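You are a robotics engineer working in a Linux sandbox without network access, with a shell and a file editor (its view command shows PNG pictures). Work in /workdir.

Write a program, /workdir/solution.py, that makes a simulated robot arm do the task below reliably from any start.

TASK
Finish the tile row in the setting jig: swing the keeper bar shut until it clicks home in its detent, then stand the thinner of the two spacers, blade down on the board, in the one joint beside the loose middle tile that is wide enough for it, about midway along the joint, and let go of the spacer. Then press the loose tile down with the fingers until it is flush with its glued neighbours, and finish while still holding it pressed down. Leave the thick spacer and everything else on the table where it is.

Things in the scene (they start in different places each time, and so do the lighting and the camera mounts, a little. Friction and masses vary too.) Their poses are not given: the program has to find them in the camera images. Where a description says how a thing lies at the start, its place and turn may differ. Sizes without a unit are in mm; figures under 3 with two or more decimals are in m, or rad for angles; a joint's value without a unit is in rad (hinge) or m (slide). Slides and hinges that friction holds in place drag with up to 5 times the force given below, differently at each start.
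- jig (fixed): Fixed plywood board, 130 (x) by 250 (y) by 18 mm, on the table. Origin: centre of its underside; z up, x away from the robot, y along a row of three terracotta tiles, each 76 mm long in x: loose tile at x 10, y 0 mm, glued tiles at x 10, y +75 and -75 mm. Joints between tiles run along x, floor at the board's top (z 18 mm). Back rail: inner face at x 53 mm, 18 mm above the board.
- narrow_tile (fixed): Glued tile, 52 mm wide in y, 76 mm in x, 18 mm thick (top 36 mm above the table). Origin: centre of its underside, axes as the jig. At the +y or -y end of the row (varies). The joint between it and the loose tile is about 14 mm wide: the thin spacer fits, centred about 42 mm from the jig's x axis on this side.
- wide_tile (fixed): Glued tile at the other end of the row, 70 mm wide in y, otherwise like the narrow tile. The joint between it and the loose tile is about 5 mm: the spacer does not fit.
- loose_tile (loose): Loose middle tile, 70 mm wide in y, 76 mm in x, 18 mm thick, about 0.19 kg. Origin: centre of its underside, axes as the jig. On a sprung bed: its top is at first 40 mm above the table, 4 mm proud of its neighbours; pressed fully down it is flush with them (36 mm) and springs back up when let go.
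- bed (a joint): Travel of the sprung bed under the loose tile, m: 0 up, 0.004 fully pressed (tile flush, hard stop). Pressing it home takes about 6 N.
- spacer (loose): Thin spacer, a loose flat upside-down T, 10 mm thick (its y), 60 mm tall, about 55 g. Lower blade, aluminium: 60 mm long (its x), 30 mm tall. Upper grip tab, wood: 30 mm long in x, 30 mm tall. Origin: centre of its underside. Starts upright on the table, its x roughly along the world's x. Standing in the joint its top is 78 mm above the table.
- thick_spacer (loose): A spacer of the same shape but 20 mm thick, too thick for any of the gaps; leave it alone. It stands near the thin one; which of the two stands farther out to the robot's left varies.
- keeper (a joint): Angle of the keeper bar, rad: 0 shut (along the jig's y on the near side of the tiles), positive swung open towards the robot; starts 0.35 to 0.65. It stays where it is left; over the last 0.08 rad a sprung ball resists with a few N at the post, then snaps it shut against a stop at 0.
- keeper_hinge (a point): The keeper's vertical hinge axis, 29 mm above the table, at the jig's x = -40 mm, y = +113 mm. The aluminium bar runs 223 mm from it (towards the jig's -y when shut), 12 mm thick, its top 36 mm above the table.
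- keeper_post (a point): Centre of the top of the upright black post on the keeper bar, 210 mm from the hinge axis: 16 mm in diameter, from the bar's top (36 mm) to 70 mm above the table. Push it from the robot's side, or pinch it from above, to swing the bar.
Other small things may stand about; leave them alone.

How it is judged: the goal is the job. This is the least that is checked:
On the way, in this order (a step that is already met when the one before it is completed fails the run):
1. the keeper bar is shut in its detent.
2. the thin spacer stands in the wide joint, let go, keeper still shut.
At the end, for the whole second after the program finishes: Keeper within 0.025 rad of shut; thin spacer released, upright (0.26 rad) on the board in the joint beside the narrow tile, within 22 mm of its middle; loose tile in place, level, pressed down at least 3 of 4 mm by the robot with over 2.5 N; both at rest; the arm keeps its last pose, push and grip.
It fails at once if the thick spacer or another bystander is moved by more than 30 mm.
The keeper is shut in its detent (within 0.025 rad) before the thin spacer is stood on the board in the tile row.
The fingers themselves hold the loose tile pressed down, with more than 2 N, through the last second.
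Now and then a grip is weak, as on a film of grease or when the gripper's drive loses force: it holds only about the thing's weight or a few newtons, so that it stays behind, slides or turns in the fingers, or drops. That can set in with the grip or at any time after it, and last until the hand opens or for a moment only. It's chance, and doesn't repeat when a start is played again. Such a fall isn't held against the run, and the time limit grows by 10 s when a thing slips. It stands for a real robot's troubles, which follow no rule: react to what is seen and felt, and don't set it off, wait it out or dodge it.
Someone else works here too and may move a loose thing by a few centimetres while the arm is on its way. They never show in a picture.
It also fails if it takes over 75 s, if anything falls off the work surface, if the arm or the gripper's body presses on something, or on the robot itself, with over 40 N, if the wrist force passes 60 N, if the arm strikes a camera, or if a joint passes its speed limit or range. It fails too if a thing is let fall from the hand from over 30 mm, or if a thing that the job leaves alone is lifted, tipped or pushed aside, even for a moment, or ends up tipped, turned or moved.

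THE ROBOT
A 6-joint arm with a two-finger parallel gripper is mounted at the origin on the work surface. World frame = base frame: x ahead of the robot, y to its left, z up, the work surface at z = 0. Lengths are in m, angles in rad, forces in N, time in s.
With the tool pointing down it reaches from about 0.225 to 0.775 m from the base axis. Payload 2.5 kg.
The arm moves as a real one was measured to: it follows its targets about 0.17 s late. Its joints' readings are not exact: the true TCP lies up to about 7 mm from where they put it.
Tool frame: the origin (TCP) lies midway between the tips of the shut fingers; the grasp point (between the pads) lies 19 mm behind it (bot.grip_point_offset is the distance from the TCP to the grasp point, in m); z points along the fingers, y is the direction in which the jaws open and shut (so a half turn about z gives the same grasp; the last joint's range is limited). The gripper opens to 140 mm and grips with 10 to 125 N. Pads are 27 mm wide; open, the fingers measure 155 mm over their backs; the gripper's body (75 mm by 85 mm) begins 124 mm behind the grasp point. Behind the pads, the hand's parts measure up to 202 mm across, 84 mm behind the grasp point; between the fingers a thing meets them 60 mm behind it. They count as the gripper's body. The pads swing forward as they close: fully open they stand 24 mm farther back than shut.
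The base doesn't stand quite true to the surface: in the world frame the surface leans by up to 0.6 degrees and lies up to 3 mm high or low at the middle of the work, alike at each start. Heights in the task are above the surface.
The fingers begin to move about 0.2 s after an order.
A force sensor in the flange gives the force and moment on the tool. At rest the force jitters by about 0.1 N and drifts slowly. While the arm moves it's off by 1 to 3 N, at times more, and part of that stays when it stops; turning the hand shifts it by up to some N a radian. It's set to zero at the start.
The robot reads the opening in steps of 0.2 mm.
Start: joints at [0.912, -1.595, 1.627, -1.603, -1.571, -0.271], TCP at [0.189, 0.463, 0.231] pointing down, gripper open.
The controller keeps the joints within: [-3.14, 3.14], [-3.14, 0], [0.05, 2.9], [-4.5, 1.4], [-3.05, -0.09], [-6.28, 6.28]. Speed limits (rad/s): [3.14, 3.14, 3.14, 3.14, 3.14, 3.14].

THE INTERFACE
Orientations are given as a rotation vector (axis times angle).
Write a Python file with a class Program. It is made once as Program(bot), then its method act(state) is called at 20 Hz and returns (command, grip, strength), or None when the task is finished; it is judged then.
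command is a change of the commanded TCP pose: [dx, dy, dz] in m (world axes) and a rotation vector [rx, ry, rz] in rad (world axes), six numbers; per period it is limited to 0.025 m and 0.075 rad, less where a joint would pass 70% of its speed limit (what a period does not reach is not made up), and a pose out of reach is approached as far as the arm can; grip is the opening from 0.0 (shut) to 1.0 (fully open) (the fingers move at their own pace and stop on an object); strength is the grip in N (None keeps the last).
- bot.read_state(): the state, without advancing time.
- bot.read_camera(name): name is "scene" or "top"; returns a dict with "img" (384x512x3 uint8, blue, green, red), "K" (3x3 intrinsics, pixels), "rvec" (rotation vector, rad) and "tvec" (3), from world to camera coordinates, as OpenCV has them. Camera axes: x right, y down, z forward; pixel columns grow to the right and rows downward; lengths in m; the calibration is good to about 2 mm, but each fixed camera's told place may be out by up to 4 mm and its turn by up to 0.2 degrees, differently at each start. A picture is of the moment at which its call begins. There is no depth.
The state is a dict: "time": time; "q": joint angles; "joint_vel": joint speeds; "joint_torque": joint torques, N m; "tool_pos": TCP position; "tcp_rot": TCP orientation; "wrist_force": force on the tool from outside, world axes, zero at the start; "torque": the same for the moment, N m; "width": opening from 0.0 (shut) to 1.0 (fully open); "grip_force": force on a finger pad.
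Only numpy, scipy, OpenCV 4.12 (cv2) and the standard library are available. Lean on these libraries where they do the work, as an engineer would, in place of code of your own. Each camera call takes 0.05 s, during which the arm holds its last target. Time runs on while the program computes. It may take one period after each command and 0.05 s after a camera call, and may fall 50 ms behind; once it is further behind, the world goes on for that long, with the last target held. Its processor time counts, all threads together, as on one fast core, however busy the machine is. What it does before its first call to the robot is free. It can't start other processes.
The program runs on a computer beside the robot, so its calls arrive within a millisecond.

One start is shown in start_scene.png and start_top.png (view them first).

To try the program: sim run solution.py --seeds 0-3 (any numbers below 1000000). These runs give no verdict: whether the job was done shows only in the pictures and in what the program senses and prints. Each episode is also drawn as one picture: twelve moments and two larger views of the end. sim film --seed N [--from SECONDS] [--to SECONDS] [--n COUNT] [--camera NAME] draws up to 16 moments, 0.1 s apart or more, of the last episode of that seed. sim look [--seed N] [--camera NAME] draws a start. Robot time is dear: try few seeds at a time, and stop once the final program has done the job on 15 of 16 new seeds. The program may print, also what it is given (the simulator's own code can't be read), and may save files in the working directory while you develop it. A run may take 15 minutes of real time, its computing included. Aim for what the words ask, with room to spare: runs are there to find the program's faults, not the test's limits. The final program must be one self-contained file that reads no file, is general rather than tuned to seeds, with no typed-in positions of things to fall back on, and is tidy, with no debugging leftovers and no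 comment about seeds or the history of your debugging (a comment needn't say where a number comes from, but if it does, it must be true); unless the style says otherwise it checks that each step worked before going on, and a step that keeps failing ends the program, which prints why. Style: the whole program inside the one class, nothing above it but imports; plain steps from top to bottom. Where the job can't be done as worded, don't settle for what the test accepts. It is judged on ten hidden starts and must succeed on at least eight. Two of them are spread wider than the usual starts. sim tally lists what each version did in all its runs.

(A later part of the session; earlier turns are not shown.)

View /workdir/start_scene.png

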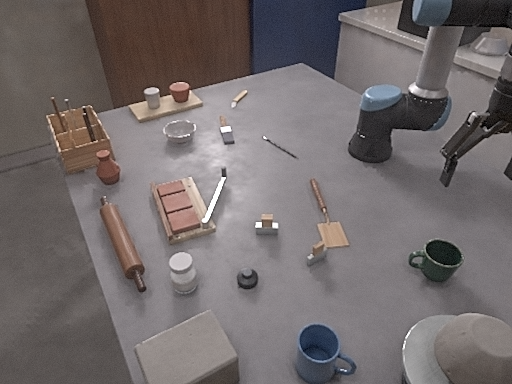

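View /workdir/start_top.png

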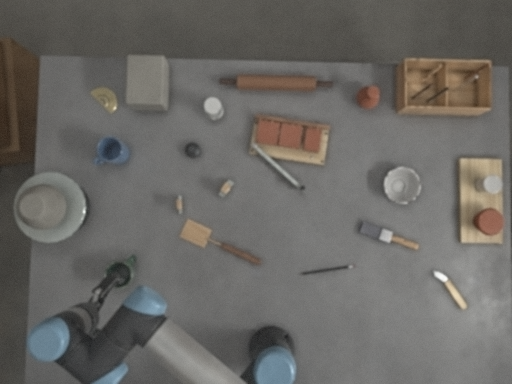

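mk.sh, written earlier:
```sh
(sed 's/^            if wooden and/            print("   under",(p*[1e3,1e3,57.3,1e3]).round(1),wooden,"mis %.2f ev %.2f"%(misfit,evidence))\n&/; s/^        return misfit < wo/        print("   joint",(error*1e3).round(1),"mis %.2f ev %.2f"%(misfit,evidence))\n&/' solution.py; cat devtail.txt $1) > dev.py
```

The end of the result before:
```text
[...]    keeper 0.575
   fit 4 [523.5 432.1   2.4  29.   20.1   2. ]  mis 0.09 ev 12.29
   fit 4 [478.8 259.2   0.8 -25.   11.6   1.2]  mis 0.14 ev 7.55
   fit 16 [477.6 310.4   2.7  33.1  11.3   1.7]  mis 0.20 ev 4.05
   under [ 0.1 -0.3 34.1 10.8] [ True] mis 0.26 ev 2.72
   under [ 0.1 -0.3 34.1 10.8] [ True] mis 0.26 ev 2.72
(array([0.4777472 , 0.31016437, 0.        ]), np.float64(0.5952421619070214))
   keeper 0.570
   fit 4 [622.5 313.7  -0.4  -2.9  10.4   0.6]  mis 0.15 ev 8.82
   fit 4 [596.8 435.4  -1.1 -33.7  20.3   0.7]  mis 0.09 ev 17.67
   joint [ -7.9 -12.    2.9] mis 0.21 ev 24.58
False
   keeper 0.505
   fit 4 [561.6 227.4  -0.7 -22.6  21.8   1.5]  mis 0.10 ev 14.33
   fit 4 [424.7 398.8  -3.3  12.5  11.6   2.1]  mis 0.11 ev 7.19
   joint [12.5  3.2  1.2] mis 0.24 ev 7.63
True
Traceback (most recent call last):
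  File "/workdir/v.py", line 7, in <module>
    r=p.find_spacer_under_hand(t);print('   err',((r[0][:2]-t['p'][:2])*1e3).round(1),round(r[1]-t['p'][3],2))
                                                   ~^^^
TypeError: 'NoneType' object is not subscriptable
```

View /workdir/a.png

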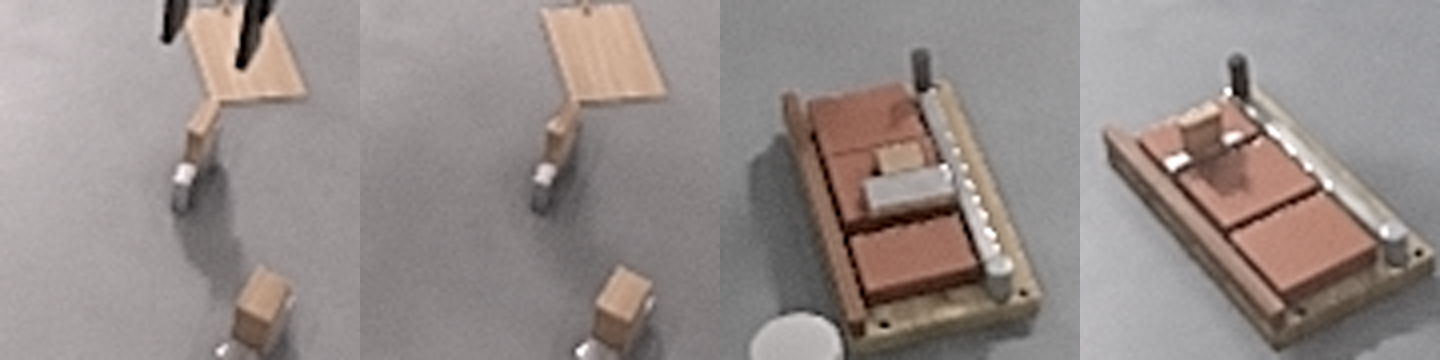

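```bash
cd /workdir; sh mk.sh; sim run dev.py --seeds 14; sim run dev.py --seeds 16-17
cat > t.txt <<'E'
    def insert(s):
        s.offset=s.offset-s.side*0.004*s.turn(s.jig[2])[:,1]
        return (yield from super().insert())
E
sh mk.sh t.txt; cp dev.py misstest.py; sim run misstest.py --seeds 19; sh mk.sh
```

```text
seed 14: ran (40.23 s, 0.58 s of it while the program computed)
  peaks (forces smoothed over 0.04 s; joint_speed as a share of its limit): {'wrist_N': 25.79, 'joint_speed': 0.41}
  printed:
       keeper 0.440
       keeper -0.000
     17.5 s  keeper shut
       fit 4 [626.7 312.6   1.1  10.8   9.6   1.7]  mis 0.16 ev 5.36
       fit 4 [563.6 218.2  -0.   16.7  19.7   1.6]  mis 0.23 ev 6.55
       under [-0.1 -0.1 10.7  9.7] [ True] mis 0.26 ev 3.22
       under [-0.1 -0.1 10.7  9.7] [ True] mis 0.26 ev 3.22
       joint [ 2.  -0.3 -0.3] mis 0.30 ev 4.65
       keeper -0.000
     33.4 s  spacer stands in the joint
     38.9 s  tile held down 4.6 mm with 11 N
    key 427739 jig [ 0.606 -0.091  0.144] 1 shift [3.3 4.  0. ] off-mean [ 3.4 -5.8  0. ]
seed 14 drawn, picture: /workdir/pics/film_35_14.png
1 run
seed 16: ran (38.78 s, 0.63 s of it while the program computed)
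  peaks (forces smoothed over 0.04 s; joint_speed as a share of its limit): {'wrist_N': 19.42, 'joint_speed': 0.41}; upsets: ['spacer was moved 20 mm at 2.2 s']
  printed:
       keeper 0.350
       keeper -0.010
     17.3 s  keeper shut
       fit 4 [544.3 167.    0.   13.6   9.4   2.7]  mis 0.23 ev 6.80
       fit 4 [466.2 387.8   0.4 -25.5  19.8   3.5]  mis 0.12 ev 15.31
       under [-0.4 -0.6 13.4  9.3] [ True] mis 0.13 ev 4.78
       under [-0.4 -0.6 13.4  9.3] [ True] mis 0.13 ev 4.78
       joint [ 1.5 -0.3 -0.2] mis 0.21 ev 5.28
       keeper -0.010
     31.9 s  spacer stands in the joint
     37.5 s  tile held down 4.6 mm with 12 N
    key 408658 jig [ 0.56  -0.092 -0.068] 1 shift [ 3.9 15.2  0. ] off-mean [ 3.6 -4.5  0. ]
seed 17: ran (40.7 s, 0.65 s of it while the program computed)
  peaks (forces smoothed over 0.04 s; joint_speed as a share of its limit): {'wrist_N': 20.77, 'joint_speed': 0.41}
  printed:
       keeper 0.445
       keeper -0.015
     18.0 s  keeper shut
       fit 4 [554.4 188.7  -0.3  28.4  20.4  -0.9]  mis 0.12 ev 11.73
       fit 4 [512.9 268.6  -0.2 -39.2  13.5  -0.4]  mis 0.16 ev 7.42
       under [ -0.2  -0.1 -37.5  12. ] [ True] mis 0.09 ev 5.18
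       under [ -0.2  -0.1 -36.6  11.8] [ True] mis 0.09 ev 5.18
       joint [-1.6  0.7  0.7] mis 0.18 ev 7.53
       keeper -0.015
     33.9 s  spacer stands in the joint
     39.4 s  tile held down 4.6 mm with 12 N
    key 435466 jig [ 0.546 -0.166 -0.056] 1 shift [ 9.3 -3.4  0. ] off-mean [ 4.2 -4.9  0. ]
seed 16 drawn, picture: /workdir/pics/film_37_16.png
seed 17 drawn, picture: /workdir/pics/film_37_17.png
2 run
seed 19: ran (41.38 s, 0.53 s of it while the program computed)
  peaks (forces smoothed over 0.04 s; joint_speed as a share of its limit): {'wrist_N': 16.73, 'joint_speed': 0.54}
  printed:
       keeper 0.370
       keeper 0.005
     17.3 s  keeper shut
       fit 4 [549.9 130.3  -2.6 -56.3  11.8   1. ]  mis 0.10 ev 6.51
       fit 4 [506.5 399.3  -3.9  24.1  20.2   2.6]  mis 0.07 ev 16.41
       under [ -0.4   0.3 -56.2  11. ] [ True] mis 0.10 ev 5.75
       under [ -0.4   0.4 -56.2  10.9] [ True] mis 0.10 ev 5.75
     30.0 s  the blade missed the joint
       joint [-0.1 -0.1  1.6] mis 0.30 ev 11.29
       keeper 0.005
     34.7 s  spacer stands in the joint
     40.1 s  tile held down 4.4 mm with 11 N
    key 428862 jig [ 0.639 -0.131 -0.174] 1 shift [-5.3 -1.   0. ] off-mean [ 1.4 -8.6  0. ]
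seed 19 drawn, picture: /workdir/pics/film_38_19.png
1 run
```

```bash
cd /workdir; python3 - <<'E'
import re
t=open('solution.py').read()
print([n for n in re.findall(r'def (\w+)',t)+re.findall(r'^    ([A-Z_]+) =',t,re.M) if len(re.findall(r'\b'+n+r'\b',t))<2], max(map(len,t.split('\n'))), t.count('\n'), re.findall('seed|debug|#D',t))
E
sim run solution.py --seeds 100-107
```

```text
['__init__', 'act'] 119 662 []
seed 100: ran (41.84 s, 0.59 s of it while the program computed)
  peaks (forces smoothed over 0.04 s; joint_speed as a share of its limit): {'wrist_N': 17.19, 'joint_speed': 0.41}
  printed:
     17.9 s  keeper shut
     35.0 s  spacer stands in the joint
     40.5 s  tile held down 4.6 mm with 11 N
seed 101: ran (41.29 s, 0.64 s of it while the program computed)
  peaks (forces smoothed over 0.04 s; joint_speed as a share of its limit): {'wrist_N': 20.91, 'joint_speed': 0.42}
  printed:
     17.6 s  keeper shut
     34.5 s  spacer stands in the joint
     40.0 s  tile held down 4.5 mm with 12 N
seed 102: ran (39.32 s, 0.57 s of it while the program computed)
  peaks (forces smoothed over 0.04 s; joint_speed as a share of its limit): {'wrist_N': 22.95, 'joint_speed': 0.41}; upsets: ['spacer was moved 26 mm at 18.9 s']
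  printed:
     17.0 s  keeper shut
     32.5 s  spacer stands in the joint
     38.0 s  tile held down 4.6 mm with 12 N
seed 103: ran (41.63 s, 0.62 s of it while the program computed)
  peaks (forces smoothed over 0.04 s; joint_speed as a share of its limit): {'wrist_N': 23.77, 'joint_speed': 0.45}; upsets: ['spacer was moved 18 mm at 20.9 s']
  printed:
     18.6 s  keeper shut
     34.9 s  spacer stands in the joint
     40.3 s  tile held down 4.3 mm with 12 N
seed 104: ran (41.58 s, 0.68 s of it while the program computed)
  peaks (forces smoothed over 0.04 s; joint_speed as a share of its limit): {'wrist_N': 18.24, 'joint_speed': 0.41}
  printed:
     17.9 s  keeper shut
     34.8 s  spacer stands in the joint
     40.3 s  tile held down 4.4 mm with 12 N
seed 105: ran (41.37 s, 0.67 s of it while the program computed)
  peaks (forces smoothed over 0.04 s; joint_speed as a share of its limit): {'wrist_N': 23.29, 'joint_speed': 0.41}; upsets: ['spacer was moved 29 mm at 20.3 s']
  printed:
     17.6 s  keeper shut
     34.6 s  spacer stands in the joint
     40.1 s  tile held down 4.3 mm with 12 N
seed 106: ran (40.08 s, 0.63 s of it while the program computed)
  peaks (forces smoothed over 0.04 s; joint_speed as a share of its limit): {'wrist_N': 15.45, 'joint_speed': 0.41}
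  printed:
     17.6 s  keeper shut
     33.3 s  spacer stands in the joint
     38.8 s  tile held down 4.3 mm with 11 N
seed 107: ran (39.63 s, 0.68 s of it while the program computed)
  peaks (forces smoothed over 0.04 s; joint_speed as a share of its limit): {'wrist_N': 22.93, 'joint_speed': 0.41}
  printed:
     17.7 s  keeper shut
     32.8 s  spacer stands in the joint
     38.3 s  tile held down 4.5 mm with 12 N
seed 100 drawn, picture: /workdir/pics/film_46_100.png
seed 101 drawn, picture: /workdir/pics/film_46_101.png
seed 102 drawn, picture: /workdir/pics/film_46_102.png
seed 103 drawn, picture: /workdir/pics/film_46_103.png
seed 104 drawn, picture: /workdir/pics/film_46_104.png
seed 105 drawn, picture: /workdir/pics/film_46_105.png
seed 106 drawn, picture: /workdir/pics/film_46_106.png
seed 107 drawn, picture: /workdir/pics/film_46_107.png
8 run
```

```bash
cd /workdir; sim run solution.py --seeds 108-115 | grep -v drawn; python3 - <<'E'
import cv2,glob,numpy as np
A=[];D=[]
for s in range(100,116):
    im=cv2.imread(sorted(glob.glob(f'pics/film_*_{s}.png'))[-1])
    e=im[675:,600:]
    c=cv2.resize(e[130:310,130:330],None,fx=2.3,fy=2.3,interpolation=2);cv2.putText(c,str(s),(5,22),0,.7,(0,255,0),2);A.append(c)
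    f=im[:225,:300].astype(float);g=cv2.resize(e,(300,225),interpolation=cv2.INTER_AREA).astype(float)
    D.append(cv2.resize(np.clip(128+2*cv2.GaussianBlur(g-f,(0,0),.8),0,255).astype(np.uint8),None,fx=1.5,fy=1.5))
g=lambda L:np.vstack([np.hstack(L[i:i+4]) for i in range(0,16,4)])
cv2.imwrite('a.png',g(A));cv2.imwrite('b.png',g(D))
E
```

View /workdir/a.png

View /workdir/b.png

```text
seed 108: ran (41.27 s, 0.57 s of it while the program computed)
  peaks (forces smoothed over 0.04 s; joint_speed as a share of its limit): {'wrist_N': 16.48, 'joint_speed': 0.45}; upsets: ['spacer was moved 27 mm at 20.7 s']
  printed:
     18.5 s  keeper shut
     34.5 s  spacer stands in the joint
     40.0 s  tile held down 4.5 mm with 11 N
seed 109: ran (39.63 s, 0.72 s of it while the program computed)
  peaks (forces smoothed over 0.04 s; joint_speed as a share of its limit): {'wrist_N': 19.8, 'joint_speed': 0.41}
  printed:
     18.3 s  keeper shut
     32.8 s  spacer stands in the joint
     38.3 s  tile held down 4.6 mm with 12 N
seed 110: ran (42.27 s, 0.72 s of it while the program computed)
  peaks (forces smoothed over 0.04 s; joint_speed as a share of its limit): {'wrist_N': 20.37, 'joint_speed': 0.41}
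  printed:
     18.9 s  keeper shut
     35.5 s  spacer stands in the joint
     41.0 s  tile held down 4.3 mm with 12 N
seed 111: ran (41.15 s, 0.7 s of it while the program computed)
  peaks (forces smoothed over 0.04 s; joint_speed as a share of its limit): {'wrist_N': 24.17, 'joint_speed': 0.45}
  printed:
     18.3 s  keeper shut
     34.4 s  spacer stands in the joint
     39.9 s  tile held down 4.2 mm with 12 N
seed 112: ran (51.18 s, 1.08 s of it while the program computed)
  peaks (forces smoothed over 0.04 s; joint_speed as a share of its limit): {'wrist_N': 19.08, 'joint_speed': 0.41}
  printed:
     17.4 s  keeper shut
     24.1 s  no firm grip on the spacer
     44.4 s  spacer stands in the joint
     49.9 s  tile held down 4.3 mm with 12 N
seed 113: ran (41.83 s, 0.58 s of it while the program computed)
  peaks (forces smoothed over 0.04 s; joint_speed as a share of its limit): {'wrist_N': 18.28, 'joint_speed': 0.41}
  printed:
     18.2 s  keeper shut
     35.1 s  spacer stands in the joint
     40.5 s  tile held down 4.4 mm with 12 N
seed 114: ran (40.93 s, 0.58 s of it while the program computed)
  peaks (forces smoothed over 0.04 s; joint_speed as a share of its limit): {'wrist_N': 19.06, 'joint_speed': 0.41}
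  printed:
     17.8 s  keeper shut
     34.1 s  spacer stands in the joint
     39.6 s  tile held down 4.3 mm with 11 N
seed 115: ran (58.01 s, 1.56 s of it while the program computed)
  peaks (forces smoothed over 0.04 s; joint_speed as a share of its limit): {'wrist_N': 18.73, 'joint_speed': 0.41}
  printed:
     17.6 s  keeper shut
     23.5 s  no firm grip on the spacer
     33.1 s  no firm grip on the spacer
     51.3 s  spacer stands in the joint
     56.7 s  tile held down 4.0 mm with 12 N
8 run
```

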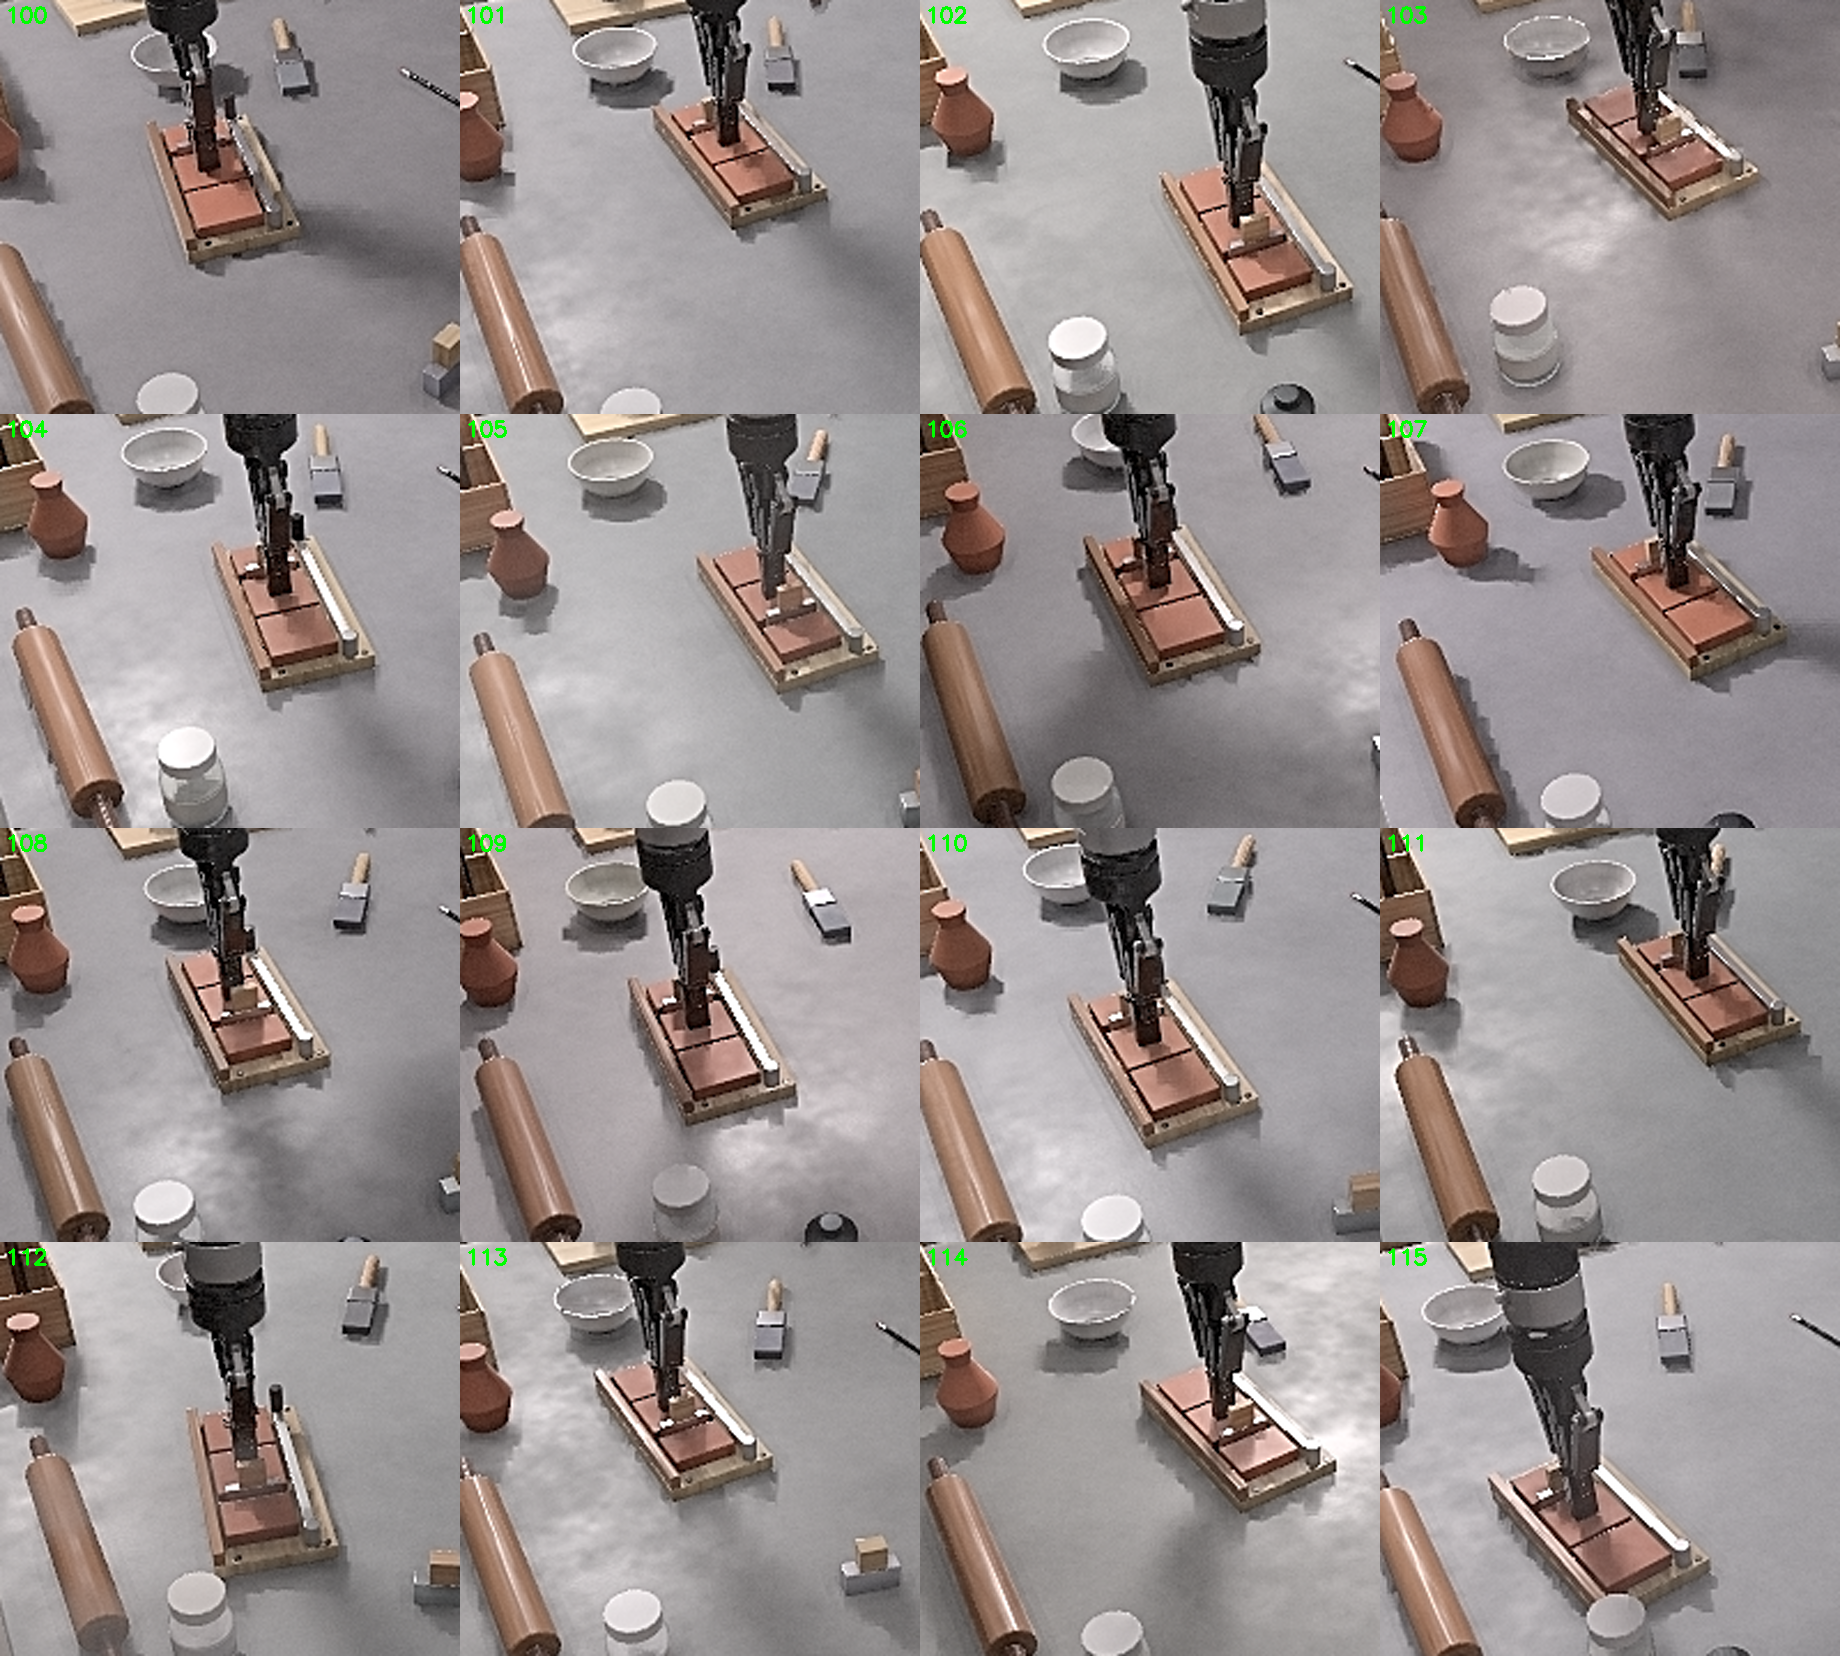

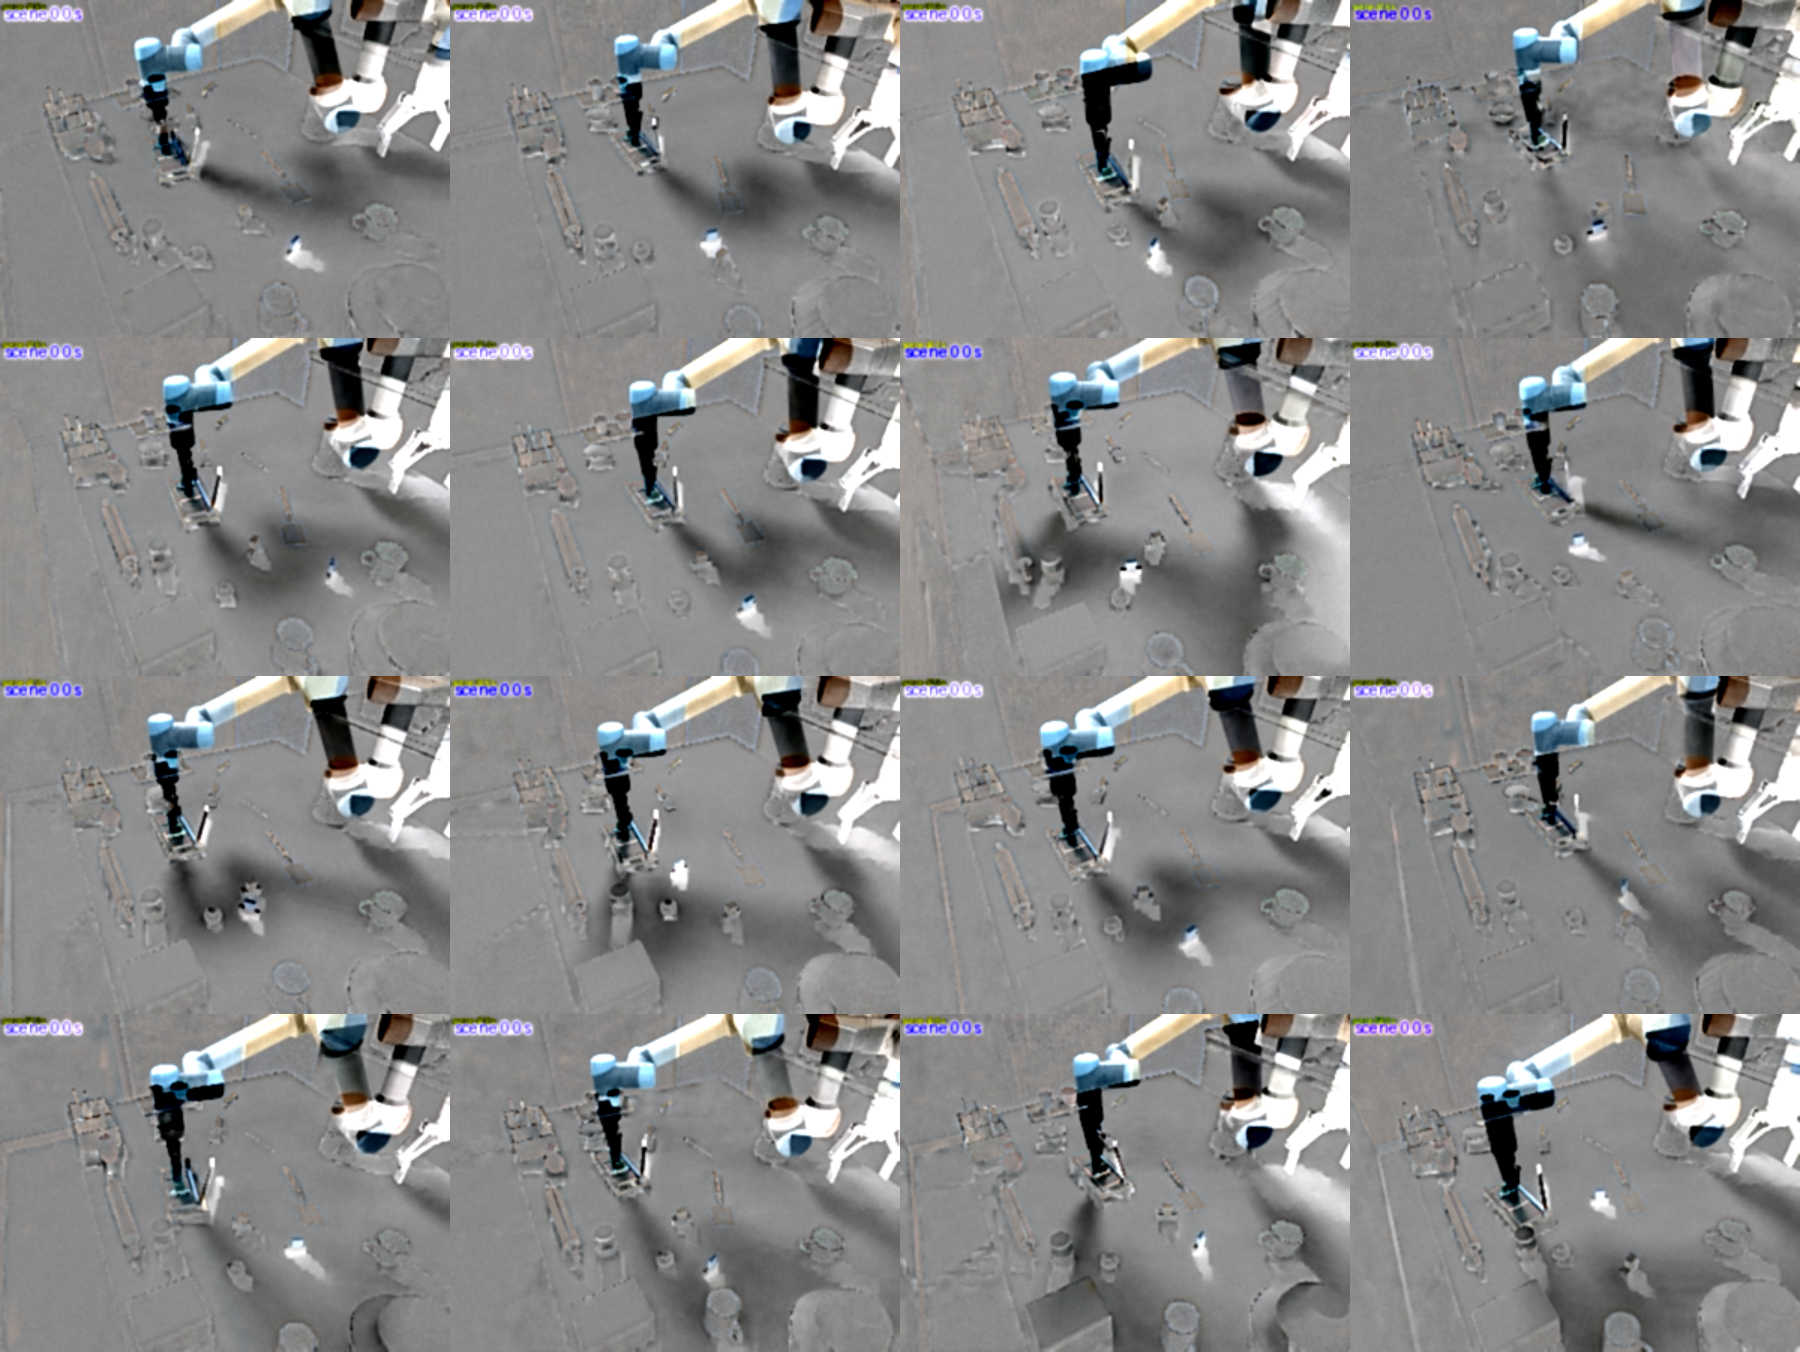

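```bash
cd /workdir; sim film --seed 108 --from 18 --to 34 --n 4 > o.txt; python3 - <<'E'
import cv2,re,numpy as np
im=cv2.imread(re.search(r'/workdir\S+png',open('o.txt').read())[0]);print(im.shape)
h,w=im.shape[:2]; cols=4 if w/h>3 else 2; W=w//cols;H=h//(4//cols)
T=[im[i//cols*H:(i//cols+1)*H,i%cols*W:(i%cols+1)*W] for i in range(4)]
cv2.imwrite('a.png',np.hstack([cv2.resize(t[int(.48*H):int(.8*H),int(.43*W):int(.67*W)],(440,440),interpolation=2) for t in T]))
E
sim tally
```

View /workdir/a.png

```text
(900, 1200, 3)
version 1, cap.py: 4 runs, on seeds 0-3; peak wrist force 0 N, highest fall 0 mm, largest shift of a thing to be left alone 0 mm
version 2, cap.py: 16 runs, on seeds 4-19; peak wrist force 0 N, highest fall 0 mm, largest shift of a thing to be left alone 0 mm
version 3, exp.py: 2 runs, on seeds 0-1; peak wrist force 30 N, highest fall 0 mm, largest shift of a thing to be left alone 0 mm
version 4, dev.py: 6 runs, on seeds 2-7; peak wrist force 25 N, highest fall 0 mm, largest shift of a thing to be left alone 0 mm
version 5, droptest.py: 3 runs, on seeds 8-10; peak wrist force 23 N, highest fall 74 mm, largest shift of a thing to be left alone 13 mm
version 6, droptest.py: 1 runs, on seeds 12; peak wrist force 17 N, highest fall 33 mm, largest shift of a thing to be left alone 0 mm
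version 7, droptest.py: 1 runs, on seeds 8; peak wrist force 20 N, highest fall 48 mm, largest shift of a thing to be left alone 0 mm
version 8, droptest.py: 1 runs, on seeds 9; peak wrist force 20 N, highest fall 68 mm, largest shift of a thing to be left alone 0 mm
version 9, dev.py: 3 runs, on seeds 14,16-17; peak wrist force 26 N, highest fall 0 mm, largest shift of a thing to be left alone 0 mm
version 10, misstest.py: 1 runs, on seeds 19; peak wrist force 17 N, highest fall 0 mm, largest shift of a thing to be left alone 0 mm
version 11, solution.py as it stands: 16 runs, on seeds 100-115; peak wrist force 24 N, highest fall 0 mm, largest shift of a thing to be left alone 0 mm
```

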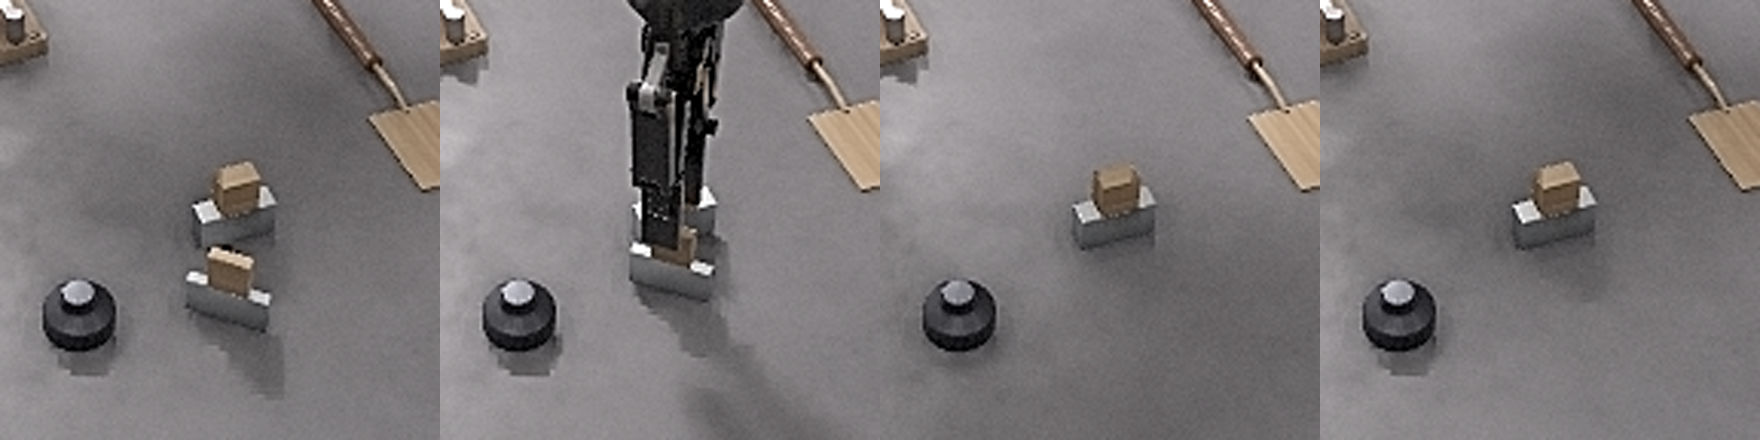

